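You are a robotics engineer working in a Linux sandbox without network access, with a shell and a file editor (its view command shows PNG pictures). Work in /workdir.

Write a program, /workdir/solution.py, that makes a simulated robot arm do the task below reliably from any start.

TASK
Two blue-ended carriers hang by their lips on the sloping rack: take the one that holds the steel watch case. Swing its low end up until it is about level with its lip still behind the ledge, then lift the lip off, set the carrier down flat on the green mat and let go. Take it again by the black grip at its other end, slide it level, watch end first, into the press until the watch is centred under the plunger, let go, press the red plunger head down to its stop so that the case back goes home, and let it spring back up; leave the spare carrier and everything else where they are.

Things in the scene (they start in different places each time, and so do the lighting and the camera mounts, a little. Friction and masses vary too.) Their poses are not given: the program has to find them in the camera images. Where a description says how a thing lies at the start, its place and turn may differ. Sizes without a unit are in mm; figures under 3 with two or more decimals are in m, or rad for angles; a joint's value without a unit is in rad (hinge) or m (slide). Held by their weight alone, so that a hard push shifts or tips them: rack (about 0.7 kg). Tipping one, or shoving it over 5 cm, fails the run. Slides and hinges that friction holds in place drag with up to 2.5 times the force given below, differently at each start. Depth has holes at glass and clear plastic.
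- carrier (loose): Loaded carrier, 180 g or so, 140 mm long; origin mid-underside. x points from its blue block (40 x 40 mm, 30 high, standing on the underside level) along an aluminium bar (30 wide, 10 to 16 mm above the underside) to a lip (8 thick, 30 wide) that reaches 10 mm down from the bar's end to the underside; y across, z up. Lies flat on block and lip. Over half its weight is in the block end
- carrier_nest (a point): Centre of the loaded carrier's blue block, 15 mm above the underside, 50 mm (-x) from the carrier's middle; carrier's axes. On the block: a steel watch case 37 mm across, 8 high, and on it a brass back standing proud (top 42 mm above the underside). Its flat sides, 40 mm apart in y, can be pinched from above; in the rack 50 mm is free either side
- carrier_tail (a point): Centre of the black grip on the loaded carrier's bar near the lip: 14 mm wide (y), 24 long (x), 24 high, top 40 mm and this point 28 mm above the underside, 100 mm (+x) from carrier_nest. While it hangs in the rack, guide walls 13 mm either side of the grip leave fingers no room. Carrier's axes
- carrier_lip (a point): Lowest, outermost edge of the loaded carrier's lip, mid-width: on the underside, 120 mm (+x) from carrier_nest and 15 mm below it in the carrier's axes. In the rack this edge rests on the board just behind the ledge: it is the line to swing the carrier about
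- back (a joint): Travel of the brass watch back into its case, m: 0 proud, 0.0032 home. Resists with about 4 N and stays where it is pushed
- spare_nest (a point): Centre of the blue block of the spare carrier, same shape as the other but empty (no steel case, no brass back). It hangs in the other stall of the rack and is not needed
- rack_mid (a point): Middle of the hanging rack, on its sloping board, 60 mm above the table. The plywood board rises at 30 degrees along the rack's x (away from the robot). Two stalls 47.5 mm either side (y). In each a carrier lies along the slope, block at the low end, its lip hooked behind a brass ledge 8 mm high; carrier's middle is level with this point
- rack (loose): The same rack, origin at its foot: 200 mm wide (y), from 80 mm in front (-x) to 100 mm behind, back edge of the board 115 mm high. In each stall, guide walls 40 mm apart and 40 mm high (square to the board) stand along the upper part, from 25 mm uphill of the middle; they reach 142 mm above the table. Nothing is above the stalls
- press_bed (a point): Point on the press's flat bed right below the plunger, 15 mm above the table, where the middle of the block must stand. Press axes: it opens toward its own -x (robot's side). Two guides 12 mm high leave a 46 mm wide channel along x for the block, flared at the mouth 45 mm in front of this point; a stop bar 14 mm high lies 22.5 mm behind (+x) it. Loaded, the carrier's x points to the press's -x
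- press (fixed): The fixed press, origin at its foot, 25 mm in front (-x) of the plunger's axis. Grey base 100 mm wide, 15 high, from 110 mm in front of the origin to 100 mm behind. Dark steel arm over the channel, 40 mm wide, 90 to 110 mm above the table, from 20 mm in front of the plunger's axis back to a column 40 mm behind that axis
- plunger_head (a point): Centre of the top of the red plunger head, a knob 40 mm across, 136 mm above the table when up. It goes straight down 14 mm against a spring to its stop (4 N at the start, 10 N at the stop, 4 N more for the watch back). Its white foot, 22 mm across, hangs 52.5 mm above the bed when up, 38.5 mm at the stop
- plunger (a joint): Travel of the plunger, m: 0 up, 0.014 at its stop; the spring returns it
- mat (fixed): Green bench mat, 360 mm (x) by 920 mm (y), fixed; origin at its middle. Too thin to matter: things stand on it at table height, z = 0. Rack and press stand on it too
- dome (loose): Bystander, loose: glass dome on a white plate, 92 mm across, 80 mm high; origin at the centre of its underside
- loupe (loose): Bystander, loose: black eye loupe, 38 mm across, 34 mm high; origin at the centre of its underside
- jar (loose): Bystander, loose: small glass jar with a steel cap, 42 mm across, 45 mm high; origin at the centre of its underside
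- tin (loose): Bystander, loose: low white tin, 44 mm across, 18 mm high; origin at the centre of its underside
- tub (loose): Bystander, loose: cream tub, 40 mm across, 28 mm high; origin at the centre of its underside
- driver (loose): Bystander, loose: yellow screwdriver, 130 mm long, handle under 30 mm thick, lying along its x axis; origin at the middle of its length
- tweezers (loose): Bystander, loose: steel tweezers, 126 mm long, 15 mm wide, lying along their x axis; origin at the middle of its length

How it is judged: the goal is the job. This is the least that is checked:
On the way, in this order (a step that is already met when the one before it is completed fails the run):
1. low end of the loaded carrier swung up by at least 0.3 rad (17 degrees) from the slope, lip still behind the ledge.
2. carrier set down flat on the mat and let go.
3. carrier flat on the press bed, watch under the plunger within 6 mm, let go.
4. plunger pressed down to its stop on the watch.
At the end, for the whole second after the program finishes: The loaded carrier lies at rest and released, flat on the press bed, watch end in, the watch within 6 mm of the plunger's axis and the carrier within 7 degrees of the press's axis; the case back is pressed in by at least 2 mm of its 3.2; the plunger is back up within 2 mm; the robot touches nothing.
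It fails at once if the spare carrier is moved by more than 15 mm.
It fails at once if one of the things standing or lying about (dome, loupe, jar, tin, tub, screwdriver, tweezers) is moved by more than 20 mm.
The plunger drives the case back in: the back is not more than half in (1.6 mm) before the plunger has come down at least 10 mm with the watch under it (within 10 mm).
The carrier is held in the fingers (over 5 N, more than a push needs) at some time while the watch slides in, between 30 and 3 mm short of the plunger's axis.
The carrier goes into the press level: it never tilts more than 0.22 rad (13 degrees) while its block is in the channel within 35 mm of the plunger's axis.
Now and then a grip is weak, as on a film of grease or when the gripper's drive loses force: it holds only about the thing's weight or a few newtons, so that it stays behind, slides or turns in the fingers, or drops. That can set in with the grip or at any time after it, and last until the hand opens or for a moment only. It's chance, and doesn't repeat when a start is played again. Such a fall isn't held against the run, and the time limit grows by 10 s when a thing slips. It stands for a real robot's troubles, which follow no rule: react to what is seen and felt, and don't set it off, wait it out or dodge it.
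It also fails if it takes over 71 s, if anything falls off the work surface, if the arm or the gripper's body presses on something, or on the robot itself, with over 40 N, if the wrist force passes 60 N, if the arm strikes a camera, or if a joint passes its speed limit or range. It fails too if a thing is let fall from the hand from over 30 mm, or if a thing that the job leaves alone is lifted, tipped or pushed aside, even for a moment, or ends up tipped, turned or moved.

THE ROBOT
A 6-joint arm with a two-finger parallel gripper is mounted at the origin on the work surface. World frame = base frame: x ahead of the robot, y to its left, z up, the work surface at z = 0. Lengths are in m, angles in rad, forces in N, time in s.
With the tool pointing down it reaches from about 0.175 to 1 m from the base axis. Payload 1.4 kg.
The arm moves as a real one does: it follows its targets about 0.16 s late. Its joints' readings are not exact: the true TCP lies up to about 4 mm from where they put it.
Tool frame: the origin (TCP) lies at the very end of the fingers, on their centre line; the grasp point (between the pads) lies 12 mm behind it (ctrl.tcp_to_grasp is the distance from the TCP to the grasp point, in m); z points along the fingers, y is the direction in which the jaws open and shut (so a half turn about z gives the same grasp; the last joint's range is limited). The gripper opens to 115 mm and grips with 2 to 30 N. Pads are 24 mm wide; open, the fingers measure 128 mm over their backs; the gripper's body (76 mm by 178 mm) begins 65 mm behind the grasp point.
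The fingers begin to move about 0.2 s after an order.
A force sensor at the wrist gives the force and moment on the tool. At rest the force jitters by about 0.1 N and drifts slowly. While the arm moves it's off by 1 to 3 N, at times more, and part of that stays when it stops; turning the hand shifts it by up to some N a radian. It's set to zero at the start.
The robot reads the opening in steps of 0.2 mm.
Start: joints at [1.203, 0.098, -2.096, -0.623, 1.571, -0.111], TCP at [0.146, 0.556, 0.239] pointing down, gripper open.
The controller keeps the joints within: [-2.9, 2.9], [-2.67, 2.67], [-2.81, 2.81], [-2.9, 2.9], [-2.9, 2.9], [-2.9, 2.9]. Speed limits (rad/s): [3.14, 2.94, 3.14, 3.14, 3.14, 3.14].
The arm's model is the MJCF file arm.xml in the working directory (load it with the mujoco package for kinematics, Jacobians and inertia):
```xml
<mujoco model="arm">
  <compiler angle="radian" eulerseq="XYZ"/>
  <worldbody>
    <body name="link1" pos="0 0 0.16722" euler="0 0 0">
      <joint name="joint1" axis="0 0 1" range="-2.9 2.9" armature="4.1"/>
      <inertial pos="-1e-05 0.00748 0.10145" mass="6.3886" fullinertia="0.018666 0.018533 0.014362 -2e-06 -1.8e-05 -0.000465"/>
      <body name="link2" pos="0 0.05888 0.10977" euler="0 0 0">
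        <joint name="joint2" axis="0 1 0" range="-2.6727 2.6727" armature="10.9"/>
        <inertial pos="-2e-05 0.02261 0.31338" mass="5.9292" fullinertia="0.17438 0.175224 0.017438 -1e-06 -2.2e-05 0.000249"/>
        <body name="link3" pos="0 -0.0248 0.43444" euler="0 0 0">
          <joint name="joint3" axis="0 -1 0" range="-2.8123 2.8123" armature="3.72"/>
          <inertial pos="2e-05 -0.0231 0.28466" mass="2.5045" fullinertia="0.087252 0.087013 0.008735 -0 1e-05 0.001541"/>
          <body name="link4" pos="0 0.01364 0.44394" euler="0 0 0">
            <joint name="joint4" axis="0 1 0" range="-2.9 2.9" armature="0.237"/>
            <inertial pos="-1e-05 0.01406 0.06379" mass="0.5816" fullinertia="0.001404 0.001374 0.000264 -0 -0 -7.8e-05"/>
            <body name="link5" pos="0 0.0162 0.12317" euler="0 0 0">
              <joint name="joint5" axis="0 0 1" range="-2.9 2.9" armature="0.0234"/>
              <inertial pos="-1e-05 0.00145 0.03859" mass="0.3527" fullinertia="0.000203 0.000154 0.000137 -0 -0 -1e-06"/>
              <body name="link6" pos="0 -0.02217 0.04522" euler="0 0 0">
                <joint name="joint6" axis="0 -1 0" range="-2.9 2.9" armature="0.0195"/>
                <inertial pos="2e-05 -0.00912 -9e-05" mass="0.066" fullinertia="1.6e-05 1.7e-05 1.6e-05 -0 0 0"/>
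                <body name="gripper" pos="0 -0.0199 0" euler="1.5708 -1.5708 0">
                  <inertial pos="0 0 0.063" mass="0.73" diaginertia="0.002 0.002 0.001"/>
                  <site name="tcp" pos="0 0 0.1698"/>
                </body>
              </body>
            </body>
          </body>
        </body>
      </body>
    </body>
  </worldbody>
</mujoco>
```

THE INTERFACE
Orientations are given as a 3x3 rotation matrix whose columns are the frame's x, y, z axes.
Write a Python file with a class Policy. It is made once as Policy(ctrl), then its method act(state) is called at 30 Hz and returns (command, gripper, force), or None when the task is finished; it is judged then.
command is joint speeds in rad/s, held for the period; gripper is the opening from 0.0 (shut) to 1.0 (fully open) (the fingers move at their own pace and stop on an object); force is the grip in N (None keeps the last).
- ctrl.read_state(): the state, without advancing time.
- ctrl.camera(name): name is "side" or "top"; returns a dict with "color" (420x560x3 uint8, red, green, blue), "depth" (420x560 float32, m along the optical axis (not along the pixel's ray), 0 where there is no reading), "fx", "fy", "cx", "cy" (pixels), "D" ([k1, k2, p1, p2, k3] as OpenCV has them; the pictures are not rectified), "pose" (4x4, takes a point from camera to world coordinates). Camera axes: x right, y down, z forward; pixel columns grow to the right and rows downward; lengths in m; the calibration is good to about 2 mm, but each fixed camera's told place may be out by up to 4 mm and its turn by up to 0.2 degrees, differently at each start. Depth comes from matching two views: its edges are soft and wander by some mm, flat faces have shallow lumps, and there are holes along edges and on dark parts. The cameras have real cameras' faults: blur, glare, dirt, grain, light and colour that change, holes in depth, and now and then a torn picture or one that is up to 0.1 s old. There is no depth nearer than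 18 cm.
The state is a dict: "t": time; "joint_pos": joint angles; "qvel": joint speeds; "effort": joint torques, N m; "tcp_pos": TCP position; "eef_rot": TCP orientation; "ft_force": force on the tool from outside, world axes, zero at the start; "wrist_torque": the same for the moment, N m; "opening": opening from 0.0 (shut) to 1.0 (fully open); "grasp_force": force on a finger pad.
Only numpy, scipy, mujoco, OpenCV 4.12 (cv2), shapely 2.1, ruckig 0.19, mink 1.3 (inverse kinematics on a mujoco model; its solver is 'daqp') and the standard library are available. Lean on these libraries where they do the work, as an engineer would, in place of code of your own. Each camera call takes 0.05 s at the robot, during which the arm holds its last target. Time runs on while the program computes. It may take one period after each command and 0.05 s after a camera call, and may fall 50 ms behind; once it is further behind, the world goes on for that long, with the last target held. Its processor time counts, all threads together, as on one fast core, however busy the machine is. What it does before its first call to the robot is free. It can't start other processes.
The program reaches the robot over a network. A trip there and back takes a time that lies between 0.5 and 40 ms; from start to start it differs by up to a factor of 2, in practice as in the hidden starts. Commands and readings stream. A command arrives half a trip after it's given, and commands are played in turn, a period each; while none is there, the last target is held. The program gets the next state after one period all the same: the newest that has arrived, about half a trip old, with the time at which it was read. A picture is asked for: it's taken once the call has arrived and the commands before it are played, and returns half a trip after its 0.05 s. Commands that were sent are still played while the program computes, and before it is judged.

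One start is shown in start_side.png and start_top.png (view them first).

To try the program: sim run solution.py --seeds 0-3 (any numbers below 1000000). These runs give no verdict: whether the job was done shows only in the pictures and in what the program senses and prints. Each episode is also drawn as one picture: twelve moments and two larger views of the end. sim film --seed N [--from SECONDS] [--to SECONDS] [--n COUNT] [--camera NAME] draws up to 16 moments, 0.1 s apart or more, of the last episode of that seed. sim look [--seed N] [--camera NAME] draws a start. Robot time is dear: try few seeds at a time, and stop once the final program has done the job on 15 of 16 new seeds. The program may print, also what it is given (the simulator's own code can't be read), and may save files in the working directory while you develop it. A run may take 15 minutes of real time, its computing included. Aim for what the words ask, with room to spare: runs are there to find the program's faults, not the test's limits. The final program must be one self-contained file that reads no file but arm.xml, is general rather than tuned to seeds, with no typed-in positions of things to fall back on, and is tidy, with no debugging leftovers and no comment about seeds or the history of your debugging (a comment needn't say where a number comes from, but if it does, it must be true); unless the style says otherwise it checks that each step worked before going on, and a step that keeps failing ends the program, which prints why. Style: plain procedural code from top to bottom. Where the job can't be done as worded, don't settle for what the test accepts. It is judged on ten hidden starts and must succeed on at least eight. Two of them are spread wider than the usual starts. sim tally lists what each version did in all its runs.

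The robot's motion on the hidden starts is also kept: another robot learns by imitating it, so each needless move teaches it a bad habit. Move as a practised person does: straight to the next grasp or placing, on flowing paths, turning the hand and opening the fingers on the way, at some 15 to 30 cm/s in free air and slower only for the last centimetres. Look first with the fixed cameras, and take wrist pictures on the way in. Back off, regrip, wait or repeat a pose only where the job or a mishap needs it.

View /workdir/start_side.png

View /workdir/start_top.png

```bash
cd /workdir; ls -la; cat arm.xml | head -5; sim --help; sim run --help; sim film --help; sim look --help; nproc; python -V
```

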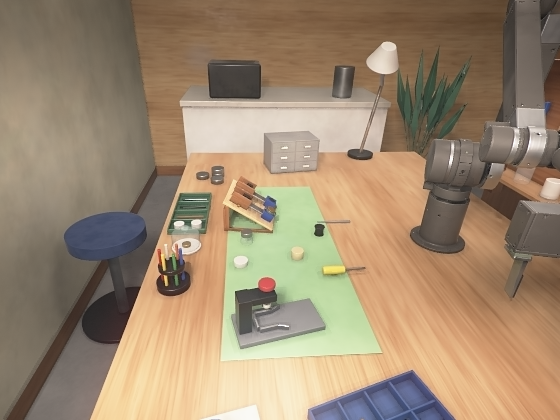

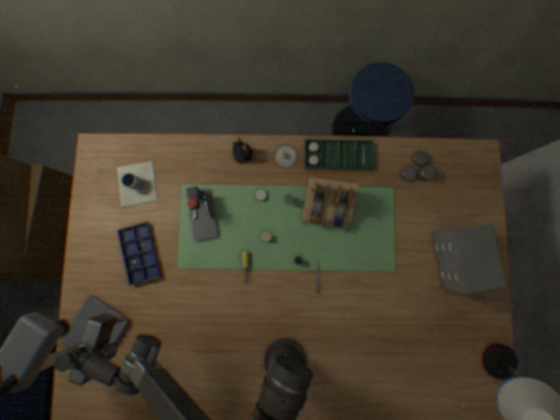

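```text
total 552
drwxr-xr-x  3 agent agent   4096 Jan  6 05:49 .
drwxr-xr-x 23 root  root    4096 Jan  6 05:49 ..
-rw-r--r--  1 agent agent   2087 Jan  1  1970 arm.xml
drwxr-xr-x  2 agent agent   4096 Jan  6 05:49 pics
-rw-r--r--  1 agent agent 273365 Jan  1  1970 start_side.png
-rw-r--r--  1 agent agent 271283 Jan  1  1970 start_top.png
<mujoco model="arm">
  <compiler angle="radian" eulerseq="XYZ"/>
  <worldbody>
    <body name="link1" pos="0 0 0.16722" euler="0 0 0">
      <joint name="joint1" axis="0 0 1" range="-2.9 2.9" armature="4.1"/>
usage: sim [-h] {run,look,film,tally} ...

positional arguments:
  {run,look,film,tally}

options:
  -h, --help            show this help message and exit
usage: sim run [-h] [--seeds SEEDS] [--film] program

positional arguments:
  program

options:
  -h, --help     show this help message and exit
  --seeds SEEDS
  --film
usage: sim film [-h] [--seed SEED] [--from START] [--to STOP] [--n N]
                [--camera CAMERA]

options:
  -h, --help       show this help message and exit
  --seed SEED
  --from START
  --to STOP
  --n N
  --camera CAMERA
usage: sim look [-h] [--seed SEED] [--camera CAMERA]

options:
  -h, --help       show this help message and exit
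  --seed SEED
  --camera CAMERA
4
Python 3.13.15
```

```bash
cd /workdir; mkdir -p data; cat > grab.py <<'E'
import numpy as np, pickle, os, time
class Policy:
    def __init__(s, ctrl):
        s.c=ctrl
    def act(s, st):
        out={'st':st,'side':[],'top':[]}
        for i in range(5):
            for n in ('side','top'):
                out[n].append(s.c.camera(n))
        k=len(os.listdir('data'))
        fn='data/g_%d.pkl'%time.time_ns()
        pickle.dump(out,open(fn,'wb'))
        print(fn, s.c.read_state()['t'], [a for a in dir(s.c) if a[0]!='_'], s.c.tcp_to_grasp)
        return None
E
time sim run grab.py --seeds 0-7; ls data pics
```

```text
seed 0: ran (1.97 s)
  peaks (forces smoothed over 0.04 s; joint_speed as a share of its limit): {'wrist_N': 0.02, 'joint_speed': 0.0}
  printed:
    data/g_1799214607639653914.pkl 0.6583 ['Unreachable', 'camera', 'read_state', 'tcp_to_grasp'] 0.0115
seed 1: ran (1.92 s)
  peaks (forces smoothed over 0.04 s; joint_speed as a share of its limit): {'wrist_N': 0.02, 'joint_speed': 0.0}
  printed:
    data/g_1799214607723313992.pkl 0.625 ['Unreachable', 'camera', 'read_state', 'tcp_to_grasp'] 0.0115
seed 2: ran (1.9 s)
  peaks (forces smoothed over 0.04 s; joint_speed as a share of its limit): {'wrist_N': 0.02, 'joint_speed': 0.0}
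  printed:
    data/g_1799214606759123349.pkl 0.6 ['Unreachable', 'camera', 'read_state', 'tcp_to_grasp'] 0.0115
seed 3: ran (1.96 s)
  peaks (forces smoothed over 0.04 s; joint_speed as a share of its limit): {'wrist_N': 0.02, 'joint_speed': 0.0}
  printed:
    data/g_1799214607068926022.pkl 0.65 ['Unreachable', 'camera', 'read_state', 'tcp_to_grasp'] 0.0115
seed 4: ran (1.98 s)
  peaks (forces smoothed over 0.04 s; joint_speed as a share of its limit): {'wrist_N': 0.02, 'joint_speed': 0.0}
  printed:
    data/g_1799214617570148377.pkl 0.675 ['Unreachable', 'camera', 'read_state', 'tcp_to_grasp'] 0.0115
seed 5: ran (1.97 s)
  peaks (forces smoothed over 0.04 s; joint_speed as a share of its limit): {'wrist_N': 0.02, 'joint_speed': 0.0}
  printed:
    data/g_1799214619251899199.pkl 0.6583 ['Unreachable', 'camera', 'read_state', 'tcp_to_grasp'] 0.0115
seed 6: ran (1.9 s)
  peaks (forces smoothed over 0.04 s; joint_speed as a share of its limit): {'wrist_N': 0.02, 'joint_speed': 0.0}
  printed:
    data/g_1799214619102397727.pkl 0.6 ['Unreachable', 'camera', 'read_state', 'tcp_to_grasp'] 0.0115
seed 7: ran (1.96 s)
  peaks (forces smoothed over 0.04 s; joint_speed as a share of its limit): {'wrist_N': 0.02, 'joint_speed': 0.0}
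  printed:
    data/g_1799214619015876579.pkl 0.65 ['Unreachable', 'camera', 'read_state', 'tcp_to_grasp'] 0.0115
8 run
data:
g_1799214606759123349.pkl
g_1799214607068926022.pkl
g_1799214607639653914.pkl
g_1799214607723313992.pkl
g_1799214617570148377.pkl
g_1799214619015876579.pkl
g_1799214619102397727.pkl
g_1799214619251899199.pkl

pics:

real	0m22.163s
user	0m0.041s
sys	0m0.000s
```

View /workdir/pics/side.png

View /workdir/pics/top.png

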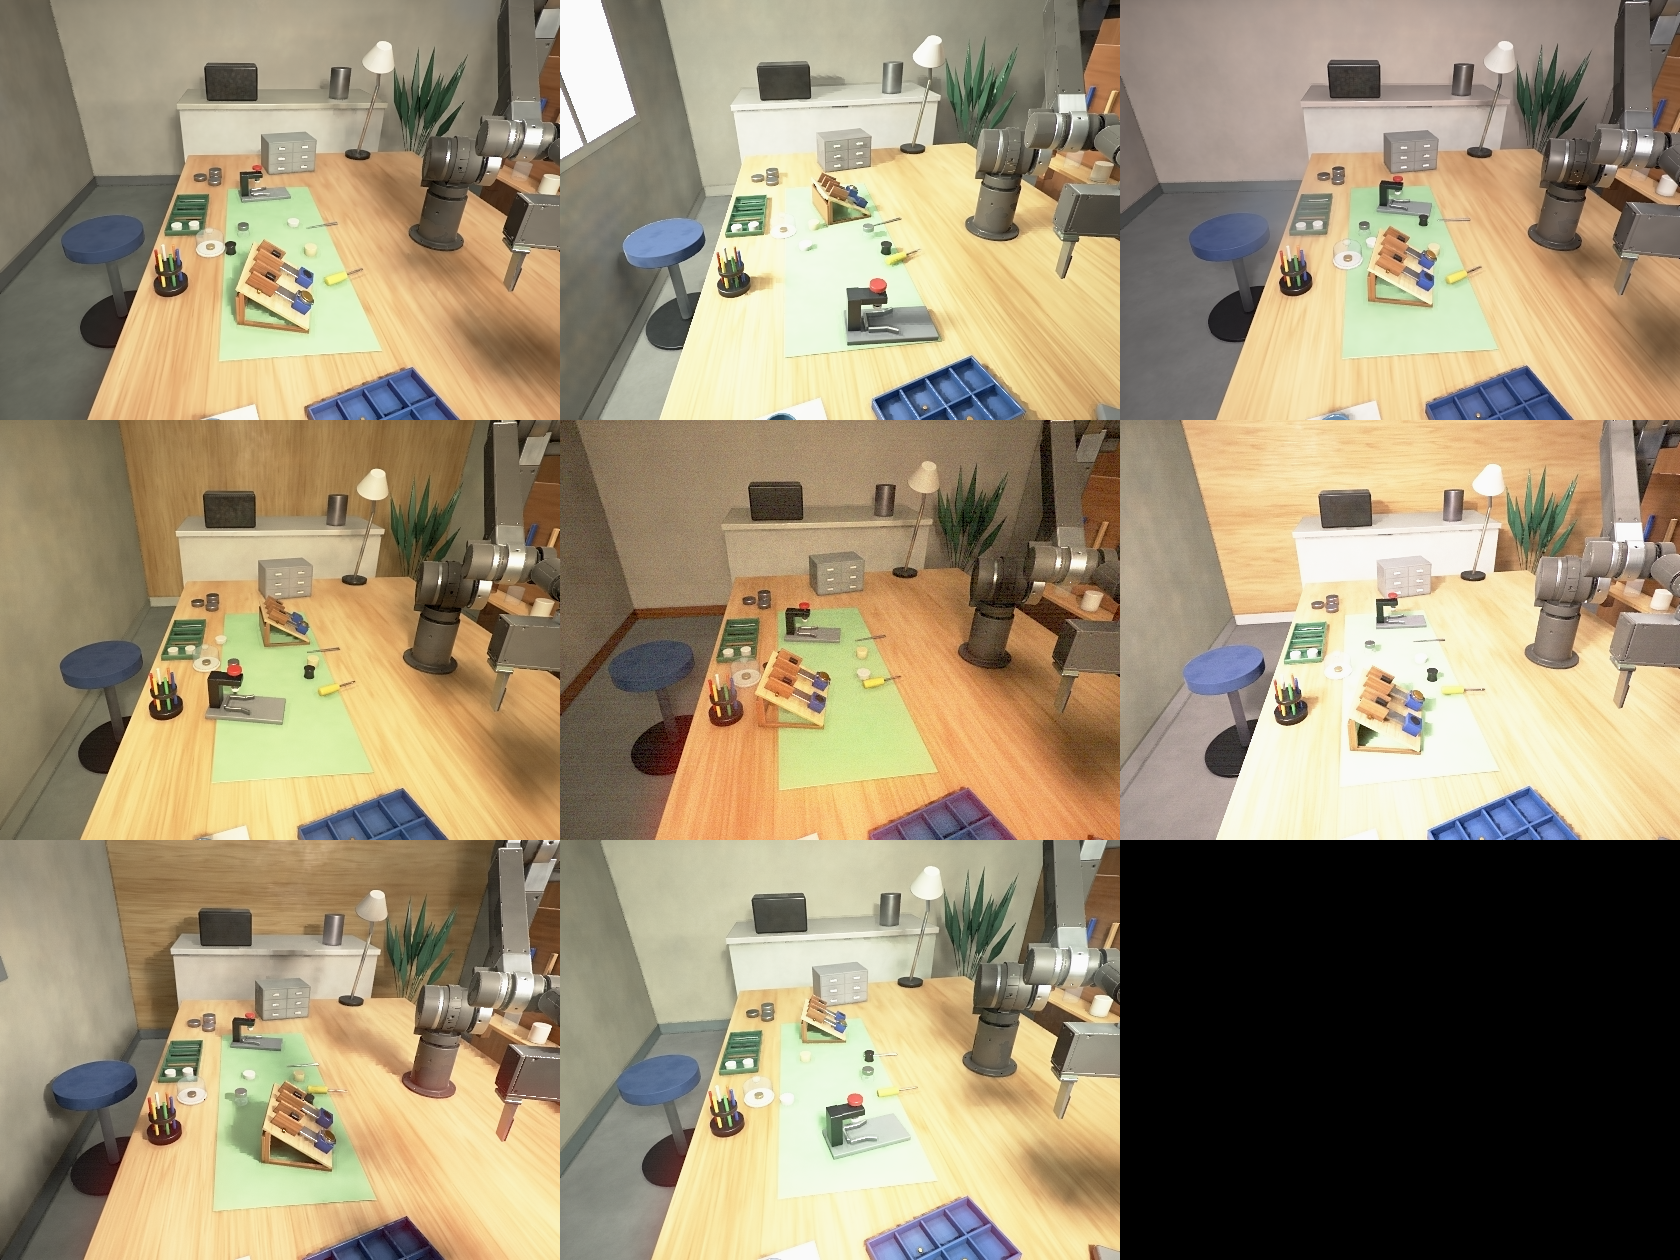

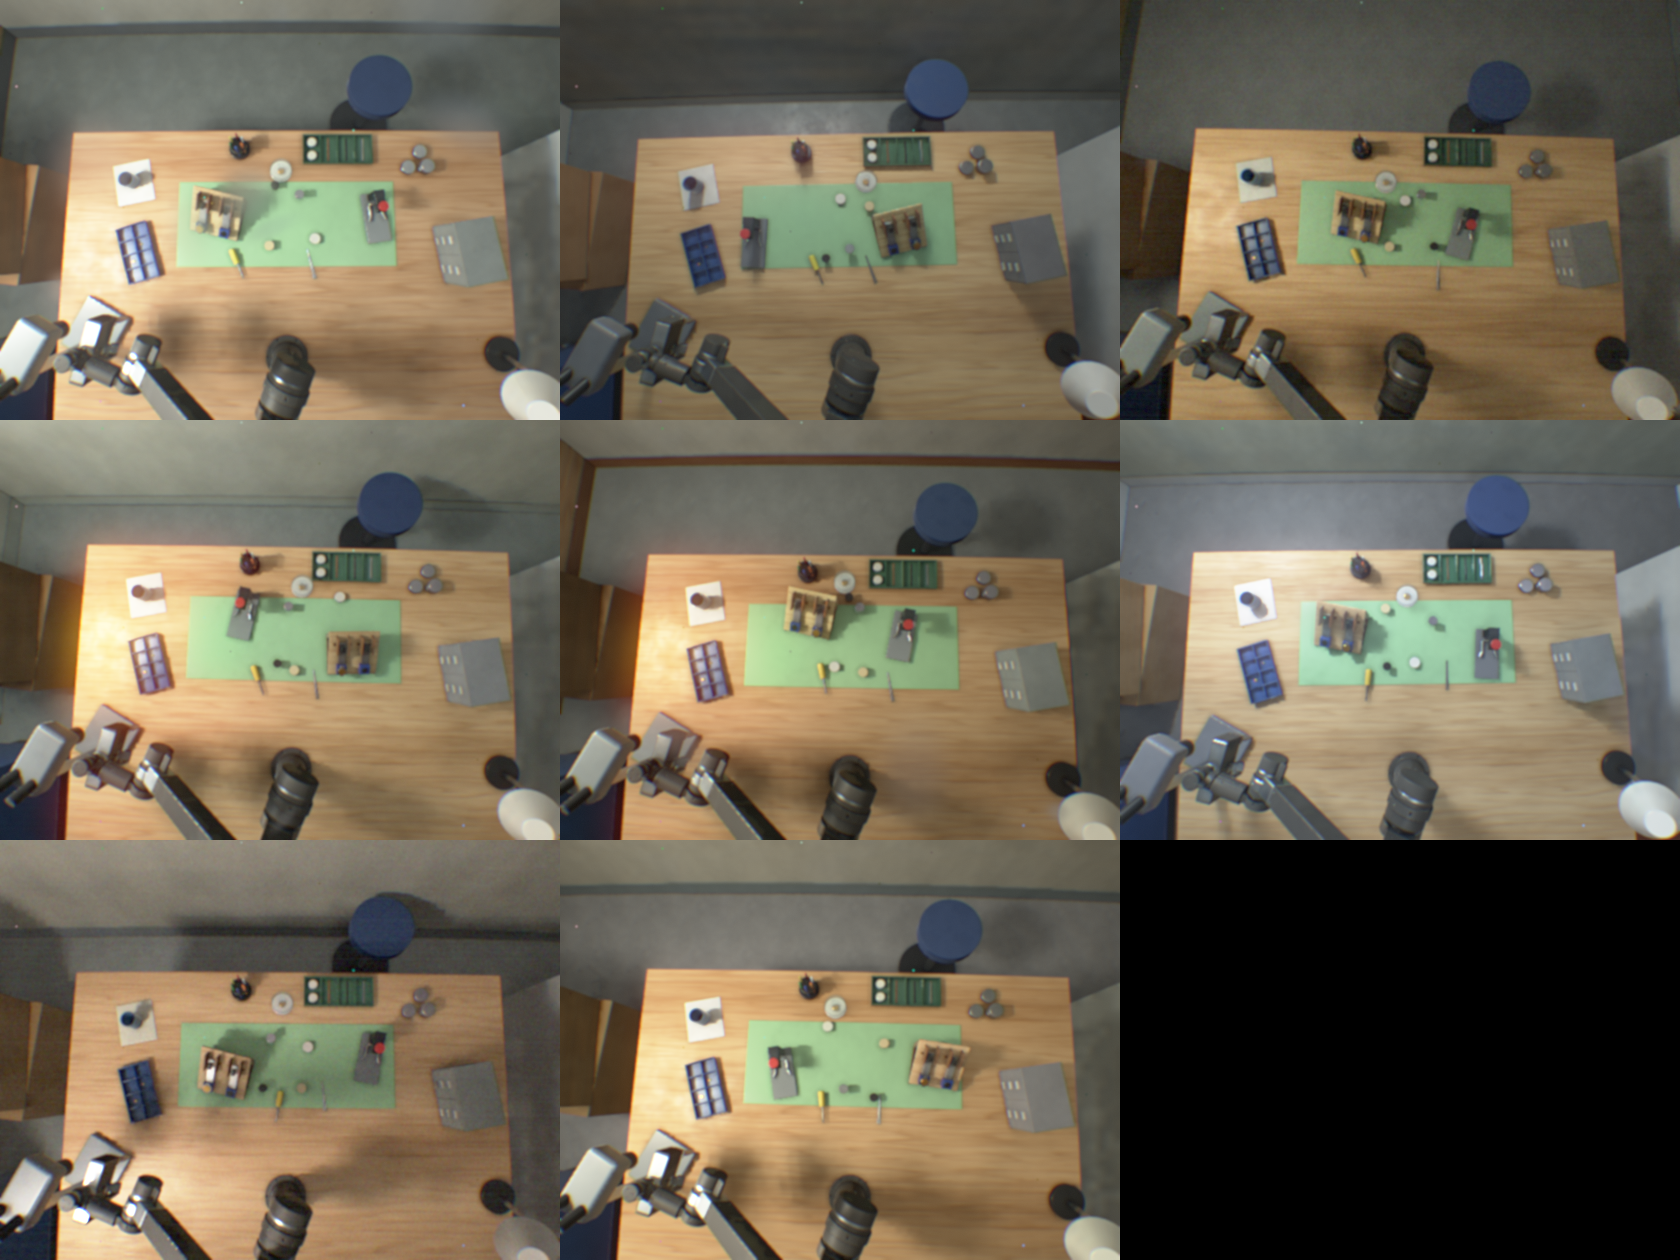

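```bash
cd /workdir; cat > lib.py <<'E'
import pickle,numpy as np,cv2
np.set_printoptions(precision=4,suppress=True,linewidth=150)
def load(s): return pickle.load(open(f'data/s{s}.pkl','rb'))
def K(c): return np.array([[c['fx'],0,c['cx']],[0,c['fy'],c['cy']],[0,0,1]])
def rays(c):
    u,v=np.meshgrid(np.arange(560.),np.arange(420.))
    p=cv2.undistortPoints(np.stack([u,v],-1).reshape(-1,1,2),K(c),c['D']).reshape(420,560,2)
    return np.dstack([p,np.ones((420,560))])
def fuse(fr):
    D=np.stack([f['depth'] for f in fr]); D=np.where(D>0,D,np.nan)
    import warnings
    with warnings.catch_warnings():
        warnings.simplefilter('ignore'); d=np.nanmedian(D,0)
    col=np.median(np.stack([f['color'] for f in fr]),0).astype(np.uint8)
    c=fr[0]; P=(rays(c)*d[...,None])@c['pose'][:3,:3].T+c['pose'][:3,3]
    return col,P
def proj(c,X):
    Xc=(np.asarray(X,float).reshape(-1,3)-c['pose'][:3,3])@c['pose'][:3,:3]
    return cv2.projectPoints(Xc,np.zeros(3),np.zeros(3),K(c),c['D'])[0].reshape(-1,2)
def hcol(z,lo=-.01,hi=.15):
    im=cv2.applyColorMap(np.clip((np.nan_to_num(z)-lo)/(hi-lo)*255,0,255).astype(np.uint8),cv2.COLORMAP_TURBO); im[np.isnan(z)]=0; return im
E
cat > v.py <<'E'
from lib import *
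import sys
for s in (0,1):
    d=load(s); rows=[]
    for n,box,k in(('top',(165,165,405,285),4),('side',(190,160,430,360),4)):
        col,P=fuse(d[n]); x0,y0,x1,y1=box
        _,P1=fuse(d[n][:1])
        r=lambda a,i=cv2.INTER_NEAREST:cv2.resize(a[y0:y1,x0:x1],None,fx=k,fy=k,interpolation=i)
        rows.append(np.hstack([r(col[...,::-1],cv2.INTER_CUBIC),r(hcol(P[...,2]))]))
        m=(abs(P[...,0]-.55)<.15)&(abs(P[...,1])<.45)&(abs(P[...,2])<.012)
        print(n,np.mean(P[m][:,2]),np.std(P[m][:,2]),np.nanstd(P1[m][:,2]),np.nanstd(P1[m][:,2]-P[m][:,2]))
    cv2.imwrite(f'pics/z{s}.png',np.vstack(rows))
E
python v.py
```

View /workdir/pics/z0.png

View /workdir/pics/z1.png

```text
top -0.0002375796095128727 0.0036115226574646533 0.00511121450294381 0.003901150054929224
side 0.0011238932042706682 0.0029150511143011815 0.003346474881633223 0.0017773026689302713
top 0.000654326476821073 0.003145278121128341 0.004718041241270226 0.004030479015177465
side 0.003478793611708537 0.0023355611569608713 0.002728766816007076 0.0016241841675930261
```

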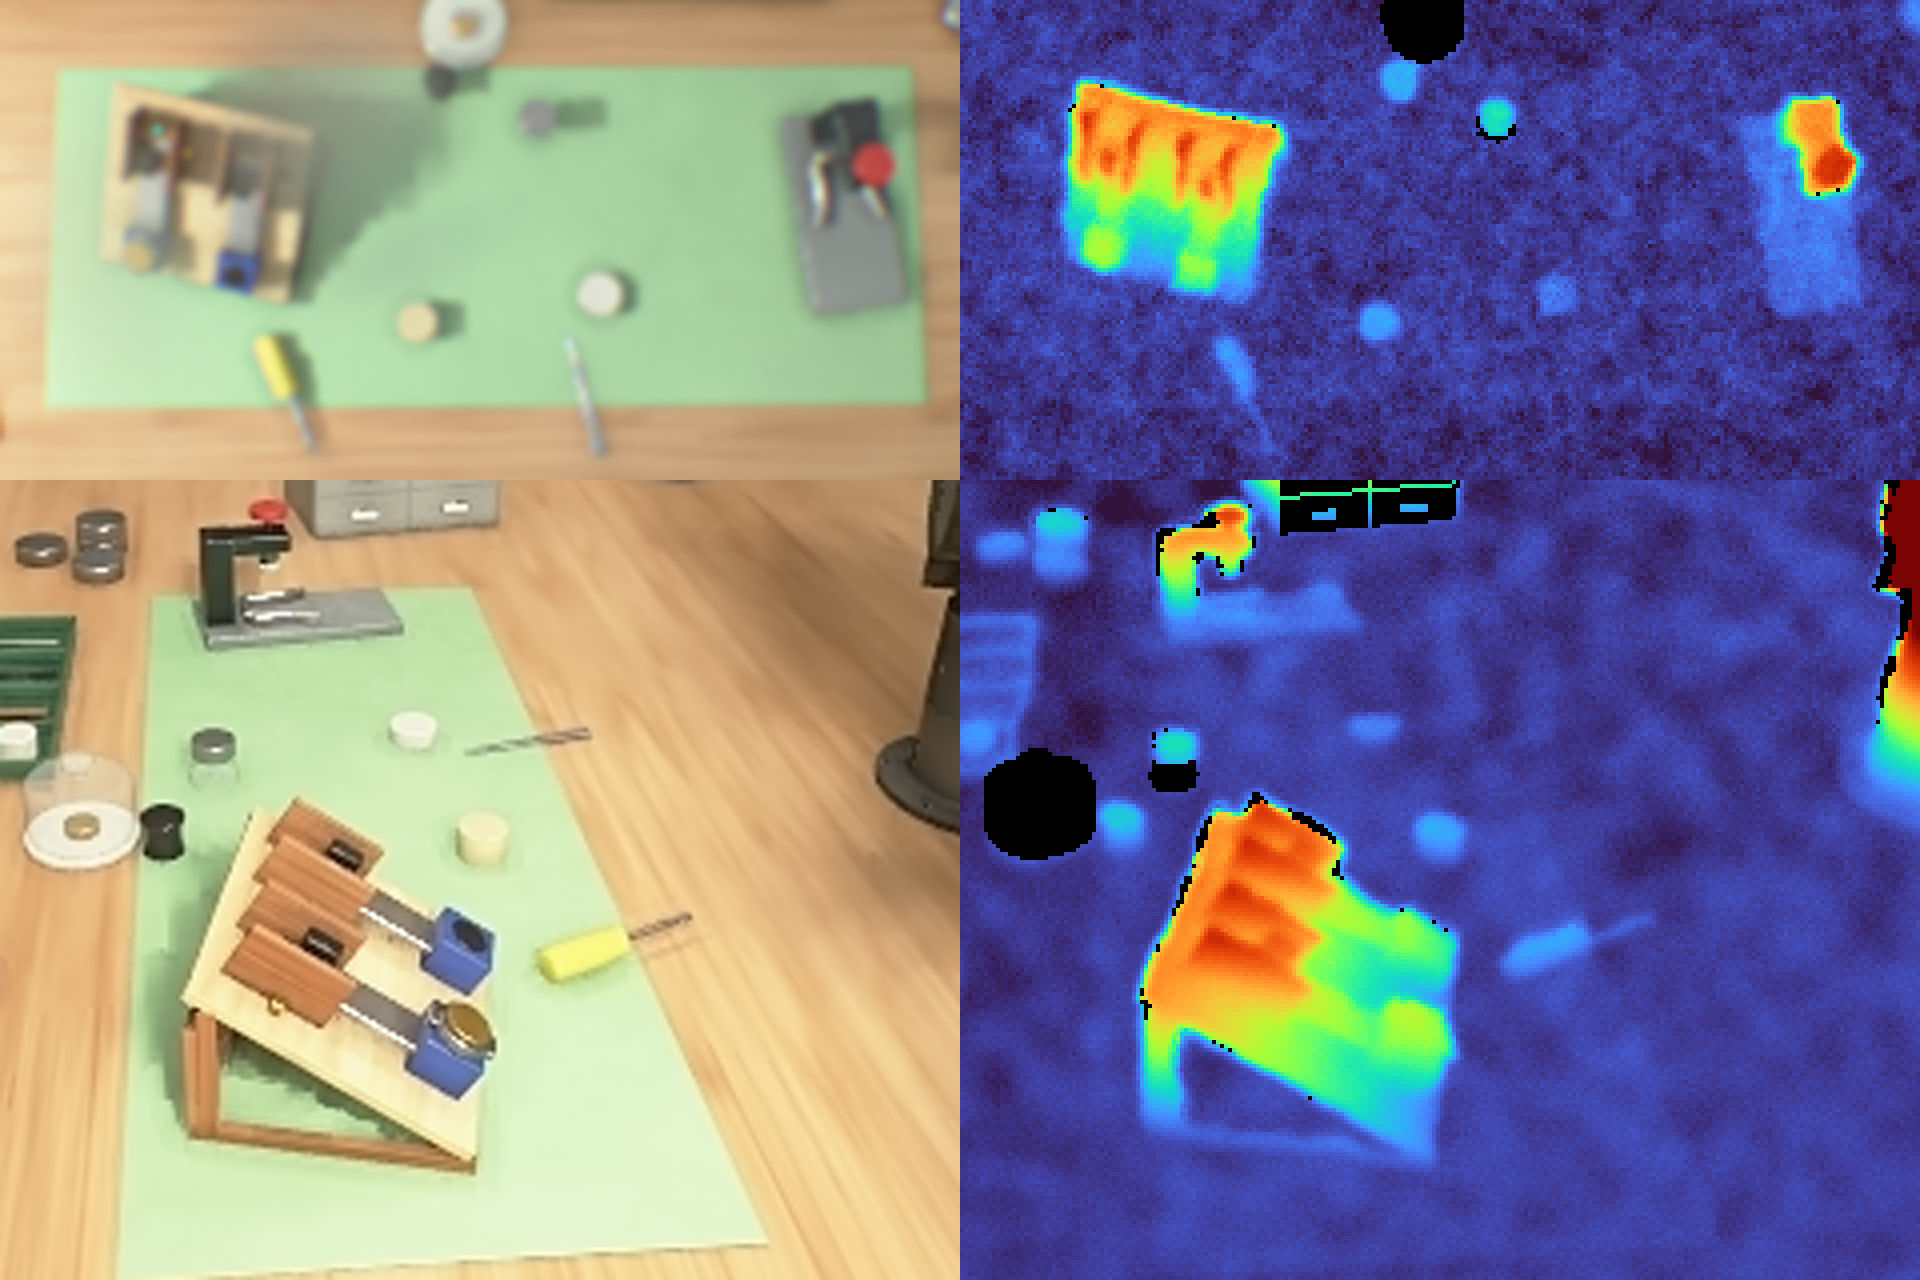

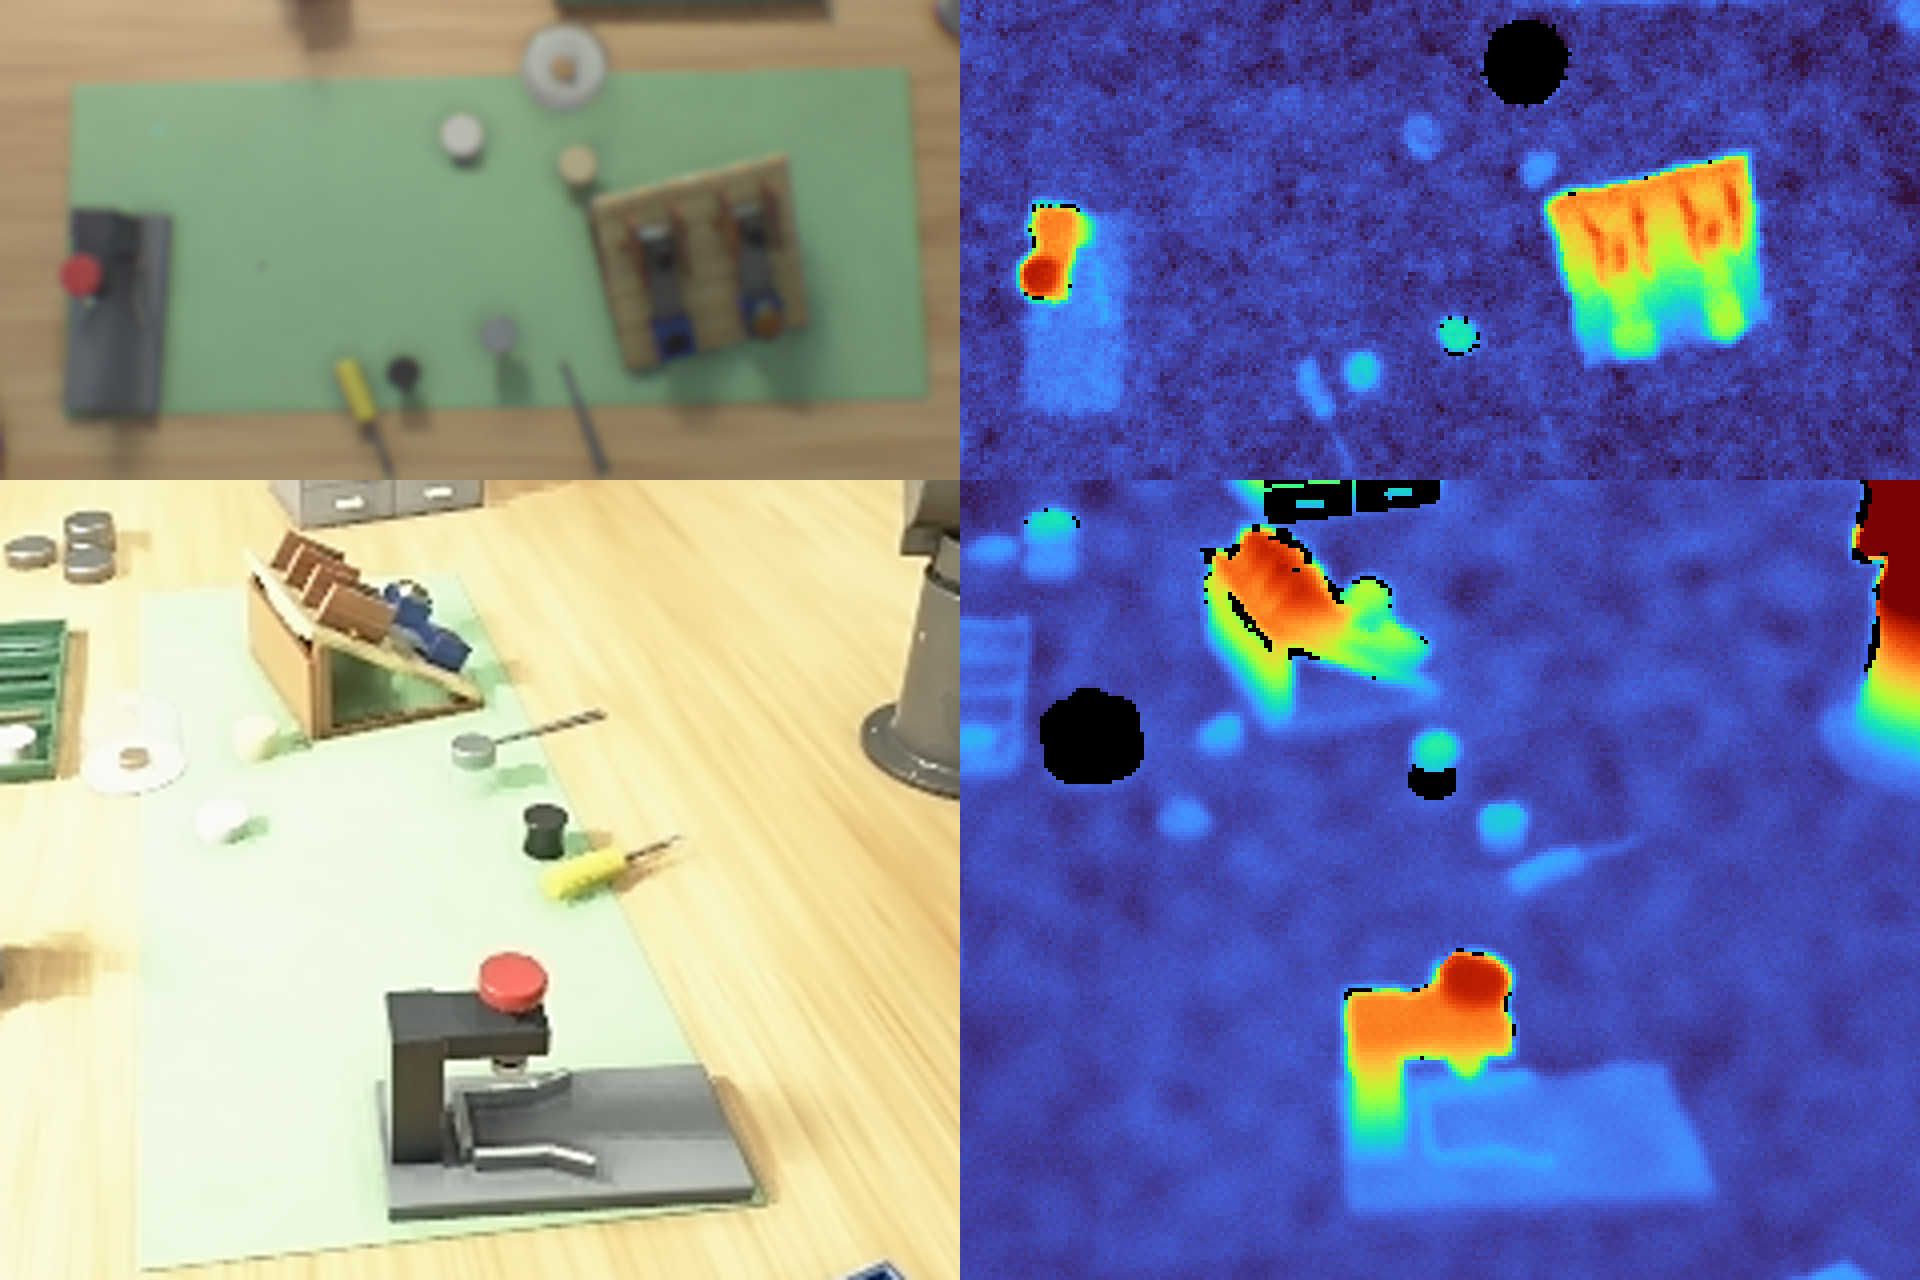

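```bash
cd /workdir; cat > per.py <<'E'
from lib import *
from scipy.optimize import least_squares
from scipy import ndimage
import time
S=np.radians(30)
def rz(a): c,s=np.cos(a),np.sin(a); return np.array([[c,-s,0],[s,c,0],[0,0,1]])
def ry(a): c,s=np.cos(a),np.sin(a); return np.array([[c,0,s],[0,1,0],[-s,0,c]])
def box(p,lo,hi):
    lo=np.array(lo)/1e3;hi=np.array(hi)/1e3
    d=np.abs(p-(lo+hi)/2)-(hi-lo)/2
    return np.linalg.norm(np.maximum(d,0),axis=1)+np.minimum(d.max(1),0)
def cyl(p,x,r,z0,z1):
    d=np.stack([np.hypot(p[:,0]-x/1e3,p[:,1])-r/1e3,np.abs(p[:,2]-(z0+z1)/2e3)-(z1-z0)/2e3],1)
    return np.linalg.norm(np.maximum(d,0),axis=1)+np.minimum(d.max(1),0)
def press(p):
    q=np.c_[p[:,0],np.abs(p[:,1]),p[:,2]]
    return np.min([p[:,2],box(p,(-135,-50,-50),(75,50,15)),box(p,(-20,-20,90),(70,20,110)),box(p,(40,-20,0),(70,20,110)),cyl(p,0,20,124,136),box(q,(-25,23,0),(25,29,27)),cyl(p,0,11,67,90)],0)
def carrier(p,loaded):
    l=[box(p,(-20,-20,0),(20,20,30)),box(p,(0,-15,10),(120,15,16)),box(p,(88,-7,10),(112,7,40))]
    if loaded: l.append(cyl(p,0,18,20,41))
    return np.min(l,0)
def rack(p,side):
    b=(p-[0,0,.06])@ry(-S)
    q=np.c_[b[:,0],np.abs(np.abs(b[:,1])-.0475),b[:,2]]
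    return np.min([p[:,2],box(b,(-90,-100,-8),(110,100,0)),box(q,(25,20,0),(95,25,40)),carrier(b-[-.05,.0475*side,0],1),carrier(b-[-.05,-.0475*side,0],0),box(p,(85,-100,-50),(95,100,105))],0)
def fit(P,f,x0):
    r=lambda x:f((P-[x[0],x[1],x[3]])@rz(x[2]))
    o=least_squares(r,x0,loss='cauchy',f_scale=.004,x_scale=[1,1,10,1],diff_step=None,max_nfev=30)
    return o.x,o.cost/len(P)*1e6
def coarse(d):
    col,P=fuse(d['top']); z=np.nan_to_num(P[...,2]); c=col.astype(float)
    green=((c[...,1]>1.08*c[...,0])&(c[...,1]>1.08*c[...,2])&(abs(z)<.012))
    n,lab,st,_=cv2.connectedComponentsWithStats(green.astype(np.uint8)); m=lab==1+np.argmax(st[1:,4])
    print('mat',cv2.minAreaRect((P[m][:,:2]*1e3).astype(np.float32)))
    red=(c[...,0]>1.7*c[...,1])&(c[...,0]>1.7*c[...,2])&(abs(z-.13)<.02)&(abs(P[...,1])<.5)&(abs(P[...,0]-.55)<.25)
    h=np.median(P[red],0)
    n,lab,st,_=cv2.connectedComponentsWithStats(((z>.04)&(z<.16)&(abs(P[...,1])<.55)&(abs(P[...,0]-.58)<.25)).astype(np.uint8)); R=P[lab==1+np.argmax(st[1:,4])]
    g=np.linalg.lstsq(np.c_[R[:,:2],np.ones(len(R))],R[:,2],rcond=None)[0]
    return h,R.mean(0),np.arctan2(g[1],g[0])
if __name__=='__main__':
  res={}
  for s in range(8):
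    d=load(s); h,rc,ra=coarse(d); print(s,h,rc,ra)
    for n in('top','side'):
        col,P=fuse(d[n]); ok=np.isfinite(P[...,2]); P=P[ok]
        Q=P[np.linalg.norm(P[:,:2]-h[:2]+[.03,0],axis=1)<.15]
        a=min(np.arange(-.6,.6,.1),key=lambda a:np.minimum(abs(press((Q-[h[0],h[1],0])@rz(a))),.01).sum())
        xp,cp=fit(Q,press,[h[0],h[1],a,0])
        Q=P[np.linalg.norm(P[:,:2]-rc[:2],axis=1)<.15]
        o=[fit(Q,lambda p:rack(p,sd),[rc[0]-.015,rc[1],ra,0]) for sd in(1,-1)]
        k=int(o[1][1]<o[0][1])
        print('  ',n,xp,round(cp,2),'rack',o[k][0],k,round(o[0][1],2),round(o[1][1],2))
        res[s,n]=(xp,o[k][0],1-2*k)
  pickle.dump(res,open('data/res.pkl','wb'))
E
time python per.py
```

```text
mat ((nan, nan), (0.0, 0.0), 0.0)
0 [ 0.5957 -0.3704  0.1279] [0.5923 0.2784 0.0827] -0.1526072686519059
   top [ 0.5973 -0.3737  0.1365 -0.0019] 3.15 rack [ 0.569   0.2894 -0.2483 -0.0001] 0 3.94 4.13
   side [ 0.5887 -0.3728  0.1592 -0.0007] 4.1 rack [ 0.5632  0.2856 -0.2425  0.0006] 0 3.15 3.33
mat ((515.06591796875, -6.01190185546875), (333.4780578613281, 924.8399658203125), 5.029726505279541)
1 [0.4965 0.4035 0.1331] [ 0.5118 -0.2029  0.0815] 0.16939155412441523
   top [ 0.4931  0.4073 -0.0403  0.0004] 3.03 rack [ 0.4898 -0.2137  0.2271 -0.0002] 1 4.11 3.92
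   side [ 0.4985  0.4015 -0.0413  0.0012] 2.06 rack [ 0.4951 -0.216   0.2337  0.0046] 1 5.25 5.2
mat ((544.7554321289062, -0.3385009765625), (924.8333740234375, 360.07855224609375), 89.83753204345703)
2 [ 0.5314 -0.2514  0.1296] [0.5691 0.1979 0.0815] -0.20623710890524488
   top [ 0.5293 -0.2553 -0.2593 -0.0018] 3.3 rack [ 0.5472  0.2059 -0.2059 -0.0006] 1 4.19 4.0
   side [ 0.5324 -0.2514 -0.2603  0.0002] 4.19 rack [ 0.5458  0.2048 -0.2056  0.0002] 1 3.84 3.68
mat ((533.573974609375, -3.37744140625), (356.5368347167969, 923.0887451171875), 1.193199634552002)
3 [0.6703 0.2119 0.1267] [ 0.4961 -0.2411  0.0826] 0.04693649966847565
   top [ 0.672   0.2132 -0.2149 -0.0009] 3.42 rack [ 0.4734 -0.2463  0.0423  0.001 ] 0 3.84 4.03
   side [ 0.6684  0.2151 -0.1958  0.0033] 2.27 rack [ 0.4718 -0.2418  0.0481  0.0061] 0 4.68 4.68
mat ((539.64013671875, 2.31390380859375), (918.8004150390625, 358.2718200683594), 89.84050750732422)
4 [ 0.6136 -0.2191  0.1246] [0.6799 0.1749 0.0803] -0.17651931155007972
   top [ 0.6158 -0.221  -0.1964 -0.0038] 3.1 rack [ 0.6552  0.1846 -0.2175 -0.0028] 1 4.33 4.16
   side [ 0.6142 -0.223  -0.1968 -0.0005] 3.45 rack [ 0.6546  0.1789 -0.2092  0.0001] 1 4.02 3.82
mat ((nan, nan), (0.0, 0.0), 0.0)
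5 [ 0.5126 -0.3373  0.1344] [0.6052 0.272  0.0836] -0.21933457513953444
   top [ 0.5141 -0.3404 -0.0597  0.0014] 3.06 rack [ 0.5825  0.2812 -0.2086  0.0021] 1 4.19 3.94
   side [ 0.5133 -0.3429 -0.0207 -0.0003] 4.15 rack [ 0.583   0.2802 -0.2039  0.0002] 1 3.23 3.09
mat ((538.9375, -0.59881591796875), (354.6668701171875, 917.8529052734375), 0.012693244963884354)
6 [ 0.598  -0.3569  0.1316] [0.5098 0.2487 0.0854] -0.20531204310752796
   top [ 0.6002 -0.3596 -0.1824  0.0035] 3.34 rack [ 0.4872  0.2593 -0.2544  0.0034] 0 3.93 4.03
   side [ 0.6    -0.3567 -0.2062  0.004 ] 3.98 rack [ 0.4872  0.2628 -0.2482  0.0033] 0 3.44 3.58
mat ((540.9359741210938, -3.9156494140625), (343.3891906738281, 917.6636352539062), 1.4965981245040894)
7 [0.5243 0.299  0.1304] [ 0.5498 -0.3439  0.083 ] -0.210259235095595
   top [0.5237 0.3034 0.1873 0.0003] 3.2 rack [ 0.5257 -0.3453 -0.1288  0.0016] 0 4.08 4.15
   side [0.5216 0.3044 0.2091 0.0004] 2.32 rack [ 0.5208 -0.3431 -0.152   0.0016] 1 4.53 4.47

real	0m24.988s
user	0m24.681s
sys	0m0.460s
```

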